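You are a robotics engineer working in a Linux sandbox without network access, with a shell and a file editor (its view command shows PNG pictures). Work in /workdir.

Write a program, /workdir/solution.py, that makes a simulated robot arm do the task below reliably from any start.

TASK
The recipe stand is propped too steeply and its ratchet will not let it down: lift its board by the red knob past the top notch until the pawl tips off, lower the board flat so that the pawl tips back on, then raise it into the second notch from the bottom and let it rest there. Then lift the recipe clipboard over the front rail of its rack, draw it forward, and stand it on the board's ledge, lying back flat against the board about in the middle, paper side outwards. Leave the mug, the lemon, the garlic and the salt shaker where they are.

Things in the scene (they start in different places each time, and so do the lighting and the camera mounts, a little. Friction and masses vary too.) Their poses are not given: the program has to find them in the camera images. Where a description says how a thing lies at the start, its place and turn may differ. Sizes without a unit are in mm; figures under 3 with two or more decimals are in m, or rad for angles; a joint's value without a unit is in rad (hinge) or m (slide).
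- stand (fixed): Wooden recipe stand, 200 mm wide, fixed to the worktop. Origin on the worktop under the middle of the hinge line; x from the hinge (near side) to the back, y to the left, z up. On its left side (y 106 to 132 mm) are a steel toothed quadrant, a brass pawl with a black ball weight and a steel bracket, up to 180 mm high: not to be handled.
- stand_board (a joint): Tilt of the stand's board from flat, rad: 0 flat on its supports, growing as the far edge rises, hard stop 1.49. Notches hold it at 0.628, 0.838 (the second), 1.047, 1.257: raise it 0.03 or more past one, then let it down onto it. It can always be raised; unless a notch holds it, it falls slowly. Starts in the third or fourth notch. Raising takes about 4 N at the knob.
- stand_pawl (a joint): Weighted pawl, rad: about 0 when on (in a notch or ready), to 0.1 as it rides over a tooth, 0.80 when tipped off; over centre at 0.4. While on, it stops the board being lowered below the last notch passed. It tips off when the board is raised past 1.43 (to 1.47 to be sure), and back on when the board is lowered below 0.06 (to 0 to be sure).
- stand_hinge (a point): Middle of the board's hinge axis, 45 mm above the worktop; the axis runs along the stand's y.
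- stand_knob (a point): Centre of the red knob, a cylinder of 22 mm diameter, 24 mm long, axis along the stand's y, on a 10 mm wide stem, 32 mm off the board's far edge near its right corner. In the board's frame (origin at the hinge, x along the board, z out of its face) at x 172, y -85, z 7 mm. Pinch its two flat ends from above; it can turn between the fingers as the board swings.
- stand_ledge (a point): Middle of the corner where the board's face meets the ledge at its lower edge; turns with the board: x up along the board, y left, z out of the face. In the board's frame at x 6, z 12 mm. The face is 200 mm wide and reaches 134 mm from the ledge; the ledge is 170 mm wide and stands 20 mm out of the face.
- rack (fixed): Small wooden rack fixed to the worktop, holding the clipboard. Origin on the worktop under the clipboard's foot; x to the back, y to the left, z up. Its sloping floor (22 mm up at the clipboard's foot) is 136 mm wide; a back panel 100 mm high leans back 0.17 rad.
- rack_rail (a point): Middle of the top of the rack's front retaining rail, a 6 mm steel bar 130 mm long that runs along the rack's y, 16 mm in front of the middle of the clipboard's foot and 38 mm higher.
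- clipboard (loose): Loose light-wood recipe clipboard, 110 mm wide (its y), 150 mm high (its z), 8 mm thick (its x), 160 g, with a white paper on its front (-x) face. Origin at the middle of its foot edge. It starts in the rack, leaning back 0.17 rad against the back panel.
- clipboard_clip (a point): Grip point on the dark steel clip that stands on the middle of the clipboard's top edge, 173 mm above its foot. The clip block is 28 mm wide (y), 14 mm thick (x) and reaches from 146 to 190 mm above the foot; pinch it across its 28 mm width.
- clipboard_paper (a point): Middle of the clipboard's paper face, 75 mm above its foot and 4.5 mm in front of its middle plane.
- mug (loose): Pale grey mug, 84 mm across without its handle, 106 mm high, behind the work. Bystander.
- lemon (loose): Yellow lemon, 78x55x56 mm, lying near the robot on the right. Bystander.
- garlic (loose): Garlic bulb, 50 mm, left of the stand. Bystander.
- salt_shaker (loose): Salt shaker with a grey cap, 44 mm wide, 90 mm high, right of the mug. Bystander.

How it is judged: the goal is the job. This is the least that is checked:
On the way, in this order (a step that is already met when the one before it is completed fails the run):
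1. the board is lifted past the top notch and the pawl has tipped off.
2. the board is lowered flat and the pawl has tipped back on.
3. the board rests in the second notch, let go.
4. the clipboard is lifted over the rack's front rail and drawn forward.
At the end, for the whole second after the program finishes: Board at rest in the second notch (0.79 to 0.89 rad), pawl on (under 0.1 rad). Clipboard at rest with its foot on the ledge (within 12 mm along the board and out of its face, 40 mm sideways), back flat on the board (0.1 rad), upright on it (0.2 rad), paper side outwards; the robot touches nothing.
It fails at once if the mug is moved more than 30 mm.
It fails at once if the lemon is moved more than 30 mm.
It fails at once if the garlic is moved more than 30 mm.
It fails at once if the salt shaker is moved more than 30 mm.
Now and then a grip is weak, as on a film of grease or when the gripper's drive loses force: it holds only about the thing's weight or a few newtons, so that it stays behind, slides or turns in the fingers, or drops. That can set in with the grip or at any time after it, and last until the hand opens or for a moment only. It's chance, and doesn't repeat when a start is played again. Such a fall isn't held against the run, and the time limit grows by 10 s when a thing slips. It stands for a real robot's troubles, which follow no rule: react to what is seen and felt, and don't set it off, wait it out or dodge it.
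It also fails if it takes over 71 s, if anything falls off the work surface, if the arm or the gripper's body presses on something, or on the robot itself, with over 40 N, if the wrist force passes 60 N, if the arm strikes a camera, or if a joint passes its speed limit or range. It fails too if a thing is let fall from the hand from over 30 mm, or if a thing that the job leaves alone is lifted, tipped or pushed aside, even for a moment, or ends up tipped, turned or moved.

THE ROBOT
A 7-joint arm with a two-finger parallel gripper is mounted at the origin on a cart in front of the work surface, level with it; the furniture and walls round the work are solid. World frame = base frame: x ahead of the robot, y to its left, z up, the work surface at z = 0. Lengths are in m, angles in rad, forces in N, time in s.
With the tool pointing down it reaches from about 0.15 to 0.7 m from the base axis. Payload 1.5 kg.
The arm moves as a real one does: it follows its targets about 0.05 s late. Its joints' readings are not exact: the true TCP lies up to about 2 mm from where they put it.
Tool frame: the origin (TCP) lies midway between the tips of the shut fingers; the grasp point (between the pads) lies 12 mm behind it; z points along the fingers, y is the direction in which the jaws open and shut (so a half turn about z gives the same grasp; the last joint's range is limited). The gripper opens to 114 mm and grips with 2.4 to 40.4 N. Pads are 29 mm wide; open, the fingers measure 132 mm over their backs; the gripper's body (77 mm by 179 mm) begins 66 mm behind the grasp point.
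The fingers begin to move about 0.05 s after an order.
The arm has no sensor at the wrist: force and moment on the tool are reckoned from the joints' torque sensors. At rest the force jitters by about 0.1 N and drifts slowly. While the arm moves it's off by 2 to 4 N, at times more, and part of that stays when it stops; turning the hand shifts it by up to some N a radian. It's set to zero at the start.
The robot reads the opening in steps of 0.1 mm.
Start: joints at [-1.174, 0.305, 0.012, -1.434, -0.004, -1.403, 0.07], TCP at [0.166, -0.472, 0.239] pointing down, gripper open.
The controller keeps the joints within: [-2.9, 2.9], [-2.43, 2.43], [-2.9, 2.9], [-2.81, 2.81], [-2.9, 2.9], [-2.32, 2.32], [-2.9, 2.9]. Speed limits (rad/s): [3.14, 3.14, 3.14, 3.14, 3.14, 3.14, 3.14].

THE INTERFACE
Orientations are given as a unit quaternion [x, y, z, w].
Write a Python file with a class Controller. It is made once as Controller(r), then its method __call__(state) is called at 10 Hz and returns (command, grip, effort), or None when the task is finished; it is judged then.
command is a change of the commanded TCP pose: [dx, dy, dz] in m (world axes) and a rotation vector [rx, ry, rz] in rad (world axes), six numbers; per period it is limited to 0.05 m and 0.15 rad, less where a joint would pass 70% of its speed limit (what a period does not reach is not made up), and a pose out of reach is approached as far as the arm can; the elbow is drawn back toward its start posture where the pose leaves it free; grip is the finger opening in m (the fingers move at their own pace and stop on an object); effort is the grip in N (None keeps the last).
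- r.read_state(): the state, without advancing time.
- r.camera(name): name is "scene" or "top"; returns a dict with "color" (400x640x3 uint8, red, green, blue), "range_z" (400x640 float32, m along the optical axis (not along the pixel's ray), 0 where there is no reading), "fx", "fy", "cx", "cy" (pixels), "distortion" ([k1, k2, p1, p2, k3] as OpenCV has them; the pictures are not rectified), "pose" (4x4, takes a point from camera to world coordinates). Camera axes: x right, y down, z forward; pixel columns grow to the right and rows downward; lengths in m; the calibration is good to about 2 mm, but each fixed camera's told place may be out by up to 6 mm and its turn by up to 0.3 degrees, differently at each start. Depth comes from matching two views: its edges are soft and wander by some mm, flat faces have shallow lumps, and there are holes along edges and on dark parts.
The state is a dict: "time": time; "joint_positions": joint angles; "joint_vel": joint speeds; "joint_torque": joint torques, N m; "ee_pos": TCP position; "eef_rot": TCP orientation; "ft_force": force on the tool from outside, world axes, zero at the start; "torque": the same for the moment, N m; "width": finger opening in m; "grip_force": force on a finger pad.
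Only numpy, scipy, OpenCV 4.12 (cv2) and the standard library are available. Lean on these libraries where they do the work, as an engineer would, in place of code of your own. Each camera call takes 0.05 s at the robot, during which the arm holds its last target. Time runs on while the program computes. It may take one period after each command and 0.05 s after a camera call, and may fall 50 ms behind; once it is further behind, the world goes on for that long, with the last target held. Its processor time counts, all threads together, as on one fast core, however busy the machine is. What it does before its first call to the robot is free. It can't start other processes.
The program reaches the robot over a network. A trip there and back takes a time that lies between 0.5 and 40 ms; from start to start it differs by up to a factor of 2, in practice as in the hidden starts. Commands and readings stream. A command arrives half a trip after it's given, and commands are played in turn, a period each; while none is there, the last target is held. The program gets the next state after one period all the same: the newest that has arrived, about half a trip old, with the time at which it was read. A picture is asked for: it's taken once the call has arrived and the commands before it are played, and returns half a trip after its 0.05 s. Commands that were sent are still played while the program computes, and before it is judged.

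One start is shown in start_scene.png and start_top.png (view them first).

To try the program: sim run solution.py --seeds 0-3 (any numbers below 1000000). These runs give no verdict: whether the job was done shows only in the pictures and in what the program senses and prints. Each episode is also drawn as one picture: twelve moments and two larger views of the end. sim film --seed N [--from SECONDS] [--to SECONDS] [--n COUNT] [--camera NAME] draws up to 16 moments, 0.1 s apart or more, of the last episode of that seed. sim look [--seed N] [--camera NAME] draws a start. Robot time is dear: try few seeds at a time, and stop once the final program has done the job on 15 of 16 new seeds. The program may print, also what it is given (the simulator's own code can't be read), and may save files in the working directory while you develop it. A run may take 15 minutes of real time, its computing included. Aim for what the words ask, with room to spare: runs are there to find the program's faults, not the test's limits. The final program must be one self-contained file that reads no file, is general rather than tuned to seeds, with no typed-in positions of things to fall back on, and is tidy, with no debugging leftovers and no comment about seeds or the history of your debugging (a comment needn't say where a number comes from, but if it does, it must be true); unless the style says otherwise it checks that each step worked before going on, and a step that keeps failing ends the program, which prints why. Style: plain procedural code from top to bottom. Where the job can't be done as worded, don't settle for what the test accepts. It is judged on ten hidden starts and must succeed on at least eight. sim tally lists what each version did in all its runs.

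View /workdir/start_scene.png

View /workdir/start_top.png

```bash
cd /workdir; ls -la; sim --help; sim run --help; sim film --help; sim look --help; nproc; python3 -V
```

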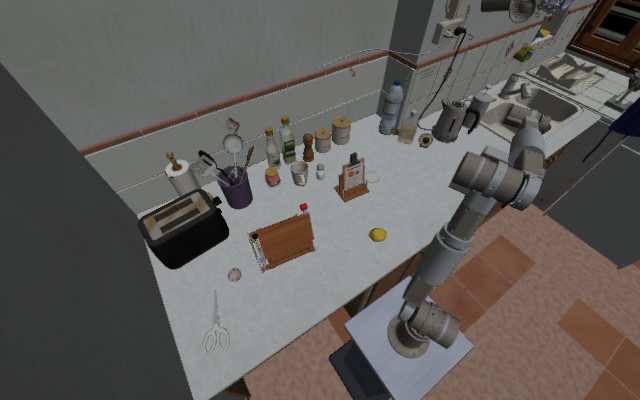

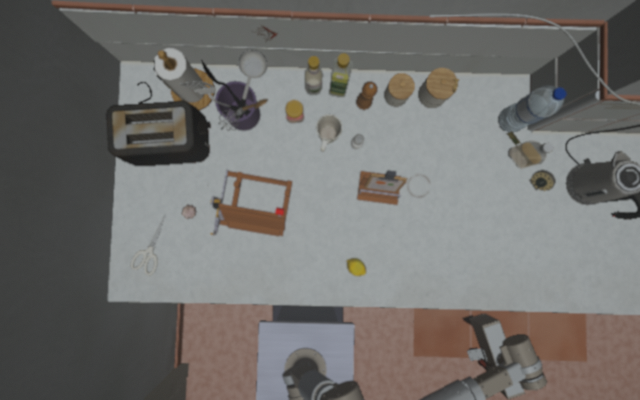

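```text
total 592
drwxr-xr-x  3 agent agent   4096 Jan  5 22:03 .
drwxr-xr-x 23 root  root    4096 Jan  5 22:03 ..
drwxr-xr-x  2 agent agent   4096 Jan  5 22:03 pics
-rw-r--r--  1 agent agent 314113 Jan  1  1970 start_scene.png
-rw-r--r--  1 agent agent 277627 Jan  1  1970 start_top.png
usage: sim [-h] {run,look,film,tally} ...

positional arguments:
  {run,look,film,tally}

options:
  -h, --help            show this help message and exit
usage: sim run [-h] [--seeds SEEDS] [--film] program

positional arguments:
  program

options:
  -h, --help     show this help message and exit
  --seeds SEEDS
  --film
usage: sim film [-h] [--seed SEED] [--from START] [--to STOP] [--n N]
                [--camera CAMERA]

options:
  -h, --help       show this help message and exit
  --seed SEED
  --from START
  --to STOP
  --n N
  --camera CAMERA
usage: sim look [-h] [--seed SEED] [--camera CAMERA]

options:
  -h, --help       show this help message and exit
  --seed SEED
  --camera CAMERA
4
Python 3.13.15
```

```bash
cd /workdir; mkdir -p data; cat > cap.py <<'E'
import numpy as np, pickle, os, time
class Controller:
    def __init__(s,r):
        d={'state':r.read_state()}
        for n in ('scene','top'):
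            d[n]=[r.camera(n) for _ in range(3)]
        k=len(os.listdir('/workdir/data'))
        name='%08x'%(abs(hash(d['top'][0]['pose'].tobytes()))%2**32)
        pickle.dump(d,open('/workdir/data/cap_%s.pkl'%name,'wb'))
        print(name,d['state'])
        for n in ('scene','top'):
            print({k:v for k,v in d[n][0].items() if k not in('color','range_z')})
    def __call__(s,st): return None
E
time sim run cap.py --seeds 0-5; ls -la data pics; python3 -c "import matplotlib; print(matplotlib.__version__)"; pip list 2>/dev/null
```

```text
seed 0: ran (1.79 s)
  peaks (forces smoothed over 0.04 s; joint_speed as a share of its limit): {'wrist_N': 0.02, 'joint_speed': 0.0}
  printed:
    10d1c143 {'time': 0.0, 'joint_positions': array([-1.17234483e+00,  3.04904529e-01,  1.46302646e-02, -1.43392736e+00,
            1.20972410e-03, -1.40002836e+00,  6.87269602e-02]), 'joint_vel': array([-0.00080349, -0.00099482, -0.00024859,  0.00030295, -0.00203369,
            0.00130167, -0.00099702]), 'joint_torque': array([-9.94159321e-02, -2.00108776e+01, -5.49959983e-01,  1.05782318e+01,
           -4.26808128e-01,  6.46160873e-06,  2.06276267e-02]), 'ee_pos': array([ 0.17008401, -0.4711367 ,  0.23823999]), 'eef_rot': array([ 0.81754007, -0.57586329,  0.0026284 , -0.00167199]), 'ft_force': array([0., 0., 0.]), 'torque': array([-0.00402182, -0.00260146, -0.00604945]), 'grip_force': 0.0, 'width': 0.11424}
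    {'fx': 270.7538740977953, 'fy': 270.7538740977953, 'cx': 319.3433543137771, 'cy': 196.54871532586327, 'distortion': array([-0.01998847,  0.        ,  0.        ,  0.        ,  0.        ]), 'pose': array([[-0.59478178, -0.62145841,  0.50992556,  0.0022328 ],
           [-0.80367795,  0.47415836, -0.35954916,  0.34893821],
           [-0.01834062, -0.62366922, -0.78147317,  0.97428008],
           [ 0.        ,  0.        ,  0.        ,  1.        ]])}
    {'fx': 435.54213826594645, 'fy': 435.54213826594645, 'cx': 320.03067055875704, 'cy': 200.15131078247043, 'distortion': array([0.03451372, 0.        , 0.        , 0.        , 0.        ]), 'pose': array([[ 2.68806885e-03, -9.98253553e-01,  5.90137188e-02,
             5.01725372e-01],
           [-9.99995270e-01, -2.77157402e-03, -1.33320649e-03,
            -2.03689105e-03],
           [ 1.49443901e-03, -5.90098560e-02, -9.98256281e-01,
             1.45552741e+00],
           [ 0.00000000e+00,  0.00000000e+00,  0.00000000e+00,
             1.00000000e+00]])}
seed 1: ran (1.81 s)
  peaks (forces smoothed over 0.04 s; joint_speed as a share of its limit): {'wrist_N': 0.02, 'joint_speed': 0.0}
  printed:
    cde38486 {'time': 0.0, 'joint_positions': array([-1.17234184e+00,  3.04907270e-01,  1.46260924e-02, -1.43393034e+00,
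            1.21056921e-03, -1.40002044e+00,  6.87210469e-02]), 'joint_vel': array([-0.0006263 , -0.00054484,  0.0020631 ,  0.00135116, -0.0018816 ,
            0.00038195, -0.00064989]), 'joint_torque': array([-9.64181871e-02, -1.99885716e+01, -5.39236643e-01,  1.06047847e+01,
           -4.06938164e-01,  8.57355510e-03,  2.02783737e-02]), 'ee_pos': array([ 0.17008433, -0.47113789,  0.23823761]), 'eef_rot': array([ 0.81754144, -0.57586134,  0.00262924, -0.00167126]), 'ft_force': array([0., 0., 0.]), 'torque': array([ 0.00596966, -0.0136583 ,  0.00404095]), 'grip_force': 0.0, 'width': 0.11424}
    {'fx': 270.7538740977953, 'fy': 270.7538740977953, 'cx': 319.3433543137771, 'cy': 196.54871532586327, 'distortion': array([-0.01998847,  0.        ,  0.        ,  0.        ,  0.        ]), 'pose': array([[-0.54973886, -0.64720381,  0.52812349,  0.0184039 ],
           [-0.83532278,  0.42955438, -0.34310187,  0.36732305],
           [-0.00480092, -0.62977001, -0.77676681,  0.97694923],
           [ 0.        ,  0.        ,  0.        ,  1.        ]])}
    {'fx': 435.54213826594645, 'fy': 435.54213826594645, 'cx': 320.03067055875704, 'cy': 200.15131078247043, 'distortion': array([0.03451372, 0.        , 0.        , 0.        , 0.        ]), 'pose': array([[-0.01931043, -0.99922017,  0.03444057,  0.5015016 ],
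           [-0.99979634,  0.01909661, -0.0065265 , -0.01272749],
           [ 0.00586371, -0.03455958, -0.99938544,  1.45104366],
           [ 0.        ,  0.        ,  0.        ,  1.        ]])}
seed 2: ran (1.81 s)
  peaks (forces smoothed over 0.04 s; joint_speed as a share of its limit): {'wrist_N': 0.02, 'joint_speed': 0.0}
  printed:
    a9c5f917 {'time': 0.0, 'joint_positions': array([-1.17233781e+00,  3.04907373e-01,  1.46280166e-02, -1.43392764e+00,
            1.20731433e-03, -1.40001804e+00,  6.87230407e-02]), 'joint_vel': array([ 1.16348410e-03, -6.13990244e-05,  1.48100542e-03, -5.80382150e-04,
           -2.03117064e-03, -2.36289347e-04, -1.02443072e-03]), 'joint_torque': array([-9.98183422e-02, -2.00090460e+01, -5.72574827e-01,  1.05779885e+01,
           -4.20697142e-01,  1.52034280e-03, -3.49991421e-03]), 'ee_pos': array([ 0.1700869 , -0.47113908,  0.23823861]), 'eef_rot': array([ 0.81754271, -0.57585954,  0.00263069, -0.00166885]), 'ft_force': array([0., 0., 0.]), 'torque': array([ 0.00150344,  0.00784353, -0.00427188]), 'grip_force': 0.0, 'width': 0.11424}
    {'fx': 270.7538740977953, 'fy': 270.7538740977953, 'cx': 319.3433543137771, 'cy': 196.54871532586327, 'distortion': array([-0.01998847,  0.        ,  0.        ,  0.        ,  0.        ]), 'pose': array([[-5.61338512e-01, -6.45615735e-01,  5.17763844e-01,
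            -2.43215927e-03],
           [-8.27585942e-01,  4.38487695e-01, -3.50471182e-01,
             3.48638243e-01],
           [-7.63364833e-04, -6.25227050e-01, -7.80442537e-01,
             9.82872247e-01],
           [ 0.00000000e+00,  0.00000000e+00,  0.00000000e+00,
             1.00000000e+00]])}
    {'fx': 435.54213826594645, 'fy': 435.54213826594645, 'cx': 320.03067055875704, 'cy': 200.15131078247043, 'distortion': array([0.03451372, 0.        , 0.        , 0.        , 0.        ]), 'pose': array([[-0.02942411, -0.99796178,  0.05662603,  0.48777353],
           [-0.99955658,  0.02963547,  0.00289623, -0.02025205],
           [-0.00456846, -0.0565157 , -0.99839126,  1.47991263],
           [ 0.        ,  0.        ,  0.        ,  1.        ]])}
seed 3: ran (1.72 s)
  peaks (forces smoothed over 0.04 s; joint_speed as a share of its limit): {'wrist_N': 0.02, 'joint_speed': 0.0}
  printed:
    5f738df1 {'time': 0.0, 'joint_positions': array([-1.17234071e+00,  3.04906835e-01,  1.46250285e-02, -1.43392798e+00,
            1.21459570e-03, -1.40002202e+00,  6.87239841e-02]), 'joint_vel': array([ 0.00053102,  0.00017774,  0.00051577, -0.00029827, -0.00261819,
           -0.001275  , -0.00118244]), 'joint_torque': array([-7.71718673e-02, -1.99995205e+01, -5.60929074e-01,  1.05576174e+01,
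           -4.21277060e-01,  1.44673454e-02,  2.49337458e-02]), 'ee_pos': array([ 0.17008568, -0.47113764,  0.23823859]), 'eef_rot': array([ 0.81754043, -0.57586277,  0.0026307 , -0.00167251]), 'ft_force': array([0., 0., 0.]), 'torque': array([-0.00397307, -0.00552328, -0.00844606]), 'grip_force': 0.0, 'width': 0.11424}
    {'fx': 270.7538740977953, 'fy': 270.7538740977953, 'cx': 319.3433543137771, 'cy': 196.54871532586327, 'distortion': array([-0.01998847,  0.        ,  0.        ,  0.        ,  0.        ]), 'pose': array([[-0.53448443, -0.66535668,  0.52117835,  0.00712082],
           [-0.84503365,  0.40928542, -0.34409821,  0.36031438],
           [ 0.01563735, -0.62432838, -0.78100547,  0.98713625],
           [ 0.        ,  0.        ,  0.        ,  1.        ]])}
    {'fx': 435.54213826594645, 'fy': 435.54213826594645, 'cx': 320.03067055875704, 'cy': 200.15131078247043, 'distortion': array([0.03451372, 0.        , 0.        , 0.        , 0.        ]), 'pose': array([[-0.01251892, -0.99902606,  0.04231083,  0.50302384],
           [-0.999917  ,  0.01263648,  0.00251201, -0.02067817],
           [-0.00304422, -0.04227587, -0.99910134,  1.47482954],
           [ 0.        ,  0.        ,  0.        ,  1.        ]])}
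seed 4: ran (1.8 s)
  peaks (forces smoothed over 0.04 s; joint_speed as a share of its limit): {'wrist_N': 0.02, 'joint_speed': 0.0}
  printed:
    8d725ea2 {'time': 0.0, 'joint_positions': array([-1.17234113e+00,  3.04907396e-01,  1.46271718e-02, -1.43392558e+00,
            1.21119328e-03, -1.40002222e+00,  6.87174920e-02]), 'joint_vel': array([ 5.78475453e-05, -1.03106866e-03,  1.98621070e-04,  5.88715010e-04,
           -2.15348716e-03, -7.80477458e-04, -1.18558172e-03]), 'joint_torque': array([-9.18134217e-02, -2.00270984e+01, -5.69080436e-01,  1.05820792e+01,
           -4.31424367e-01,  3.08858295e-02, -8.90355676e-03]), 'ee_pos': array([ 0.17008584, -0.47113872,  0.23823924]), 'eef_rot': array([ 0.81754293, -0.57585922,  0.00263071, -0.00167092]), 'ft_force': array([0., 0., 0.]), 'torque': array([ 0.01568785, -0.01126767,  0.01684695]), 'grip_force': 0.0, 'width': 0.11424}
    {'fx': 270.7538740977953, 'fy': 270.7538740977953, 'cx': 319.3433543137771, 'cy': 196.54871532586327, 'distortion': array([-0.01998847,  0.        ,  0.        ,  0.        ,  0.        ]), 'pose': array([[-0.56908387, -0.64602036,  0.50872512,  0.01308461],
           [-0.8222557 ,  0.44237918, -0.35804501,  0.37177667],
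           [ 0.00625496, -0.62205977, -0.78294477,  0.99835177],
           [ 0.        ,  0.        ,  0.        ,  1.        ]])}
    {'fx': 435.54213826594645, 'fy': 435.54213826594645, 'cx': 320.03067055875704, 'cy': 200.15131078247043, 'distortion': array([0.03451372, 0.        , 0.        , 0.        , 0.        ]), 'pose': array([[-0.03241903, -0.99752785,  0.0623473 ,  0.50338594],
           [-0.99945975,  0.03201806, -0.00741995, -0.0135296 ],
           [ 0.00540537, -0.06255417, -0.99802693,  1.44757018],
           [ 0.        ,  0.        ,  0.        ,  1.        ]])}
seed 5: ran (1.82 s)
  peaks (forces smoothed over 0.04 s; joint_speed as a share of its limit): {'wrist_N': 0.02, 'joint_speed': 0.0}
  printed:
    8d8fa3f1 {'time': 0.0, 'joint_positions': array([-1.17234048e+00,  3.04904224e-01,  1.46263938e-02, -1.43393254e+00,
            1.21176159e-03, -1.40002598e+00,  6.87165858e-02]), 'joint_vel': array([-0.00018613, -0.00156706,  0.00112334,  0.00028407, -0.00208411,
           -0.00206594, -0.00188808]), 'joint_torque': array([-8.25096160e-02, -2.00325162e+01, -5.48636570e-01,  1.05473501e+01,
           -4.35449550e-01, -4.01933340e-03,  2.97303965e-02]), 'ee_pos': array([ 0.17008437, -0.47113498,  0.23823827]), 'eef_rot': array([ 0.81754315, -0.57585892,  0.00262755, -0.00167299]), 'ft_force': array([0., 0., 0.]), 'torque': array([-0.0013258 ,  0.00354876,  0.00568869]), 'grip_force': 0.0, 'width': 0.11424}
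    {'fx': 270.7538740977953, 'fy': 270.7538740977953, 'cx': 319.3433543137771, 'cy': 196.54871532586327, 'distortion': array([-0.01998847,  0.        ,  0.        ,  0.        ,  0.        ]), 'pose': array([[-0.55755452, -0.62812691,  0.54276103,  0.00724373],
           [-0.83011576,  0.426891  , -0.35870864,  0.37697021],
           [-0.00638525, -0.65055412, -0.75943306,  0.97676679],
           [ 0.        ,  0.        ,  0.        ,  1.        ]])}
    {'fx': 435.54213826594645, 'fy': 435.54213826594645, 'cx': 320.03067055875704, 'cy': 200.15131078247043, 'distortion': array([0.03451372, 0.        , 0.        , 0.        , 0.        ]), 'pose': array([[-0.02030276, -0.99742352,  0.06880498,  0.47677415],
           [-0.99979081,  0.0200841 , -0.00386831, -0.01396396],
           [ 0.00247646, -0.06886912, -0.99762263,  1.47896948],
           [ 0.        ,  0.        ,  0.        ,  1.        ]])}
6 run
data:
total 63032
drwxr-xr-x 2 agent agent     4096 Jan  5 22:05 .
drwxr-xr-x 4 agent agent     4096 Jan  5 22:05 ..
-rw-r--r-- 1 agent agent 10755169 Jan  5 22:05 cap_10d1c143.pkl
-rw-r--r-- 1 agent agent 10755169 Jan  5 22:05 cap_5f738df1.pkl
-rw-r--r-- 1 agent agent 10755169 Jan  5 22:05 cap_8d725ea2.pkl
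-rw-r--r-- 1 agent agent 10755169 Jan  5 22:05 cap_8d8fa3f1.pkl
-rw-r--r-- 1 agent agent 10755169 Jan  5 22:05 cap_a9c5f917.pkl
-rw-r--r-- 1 agent agent 10755169 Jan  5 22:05 cap_cde38486.pkl

pics:
total 8
drwxr-xr-x 2 agent agent 4096 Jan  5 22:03 .
drwxr-xr-x 4 agent agent 4096 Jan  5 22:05 ..

real	0m12.530s
user	0m0.021s
sys	0m0.007s
Traceback (most recent call last):
  File "<string>", line 1, in <module>
    import matplotlib; print(matplotlib.__version__)
    ^^^^^^^^^^^^^^^^^
ModuleNotFoundError: No module named 'matplotlib'
```

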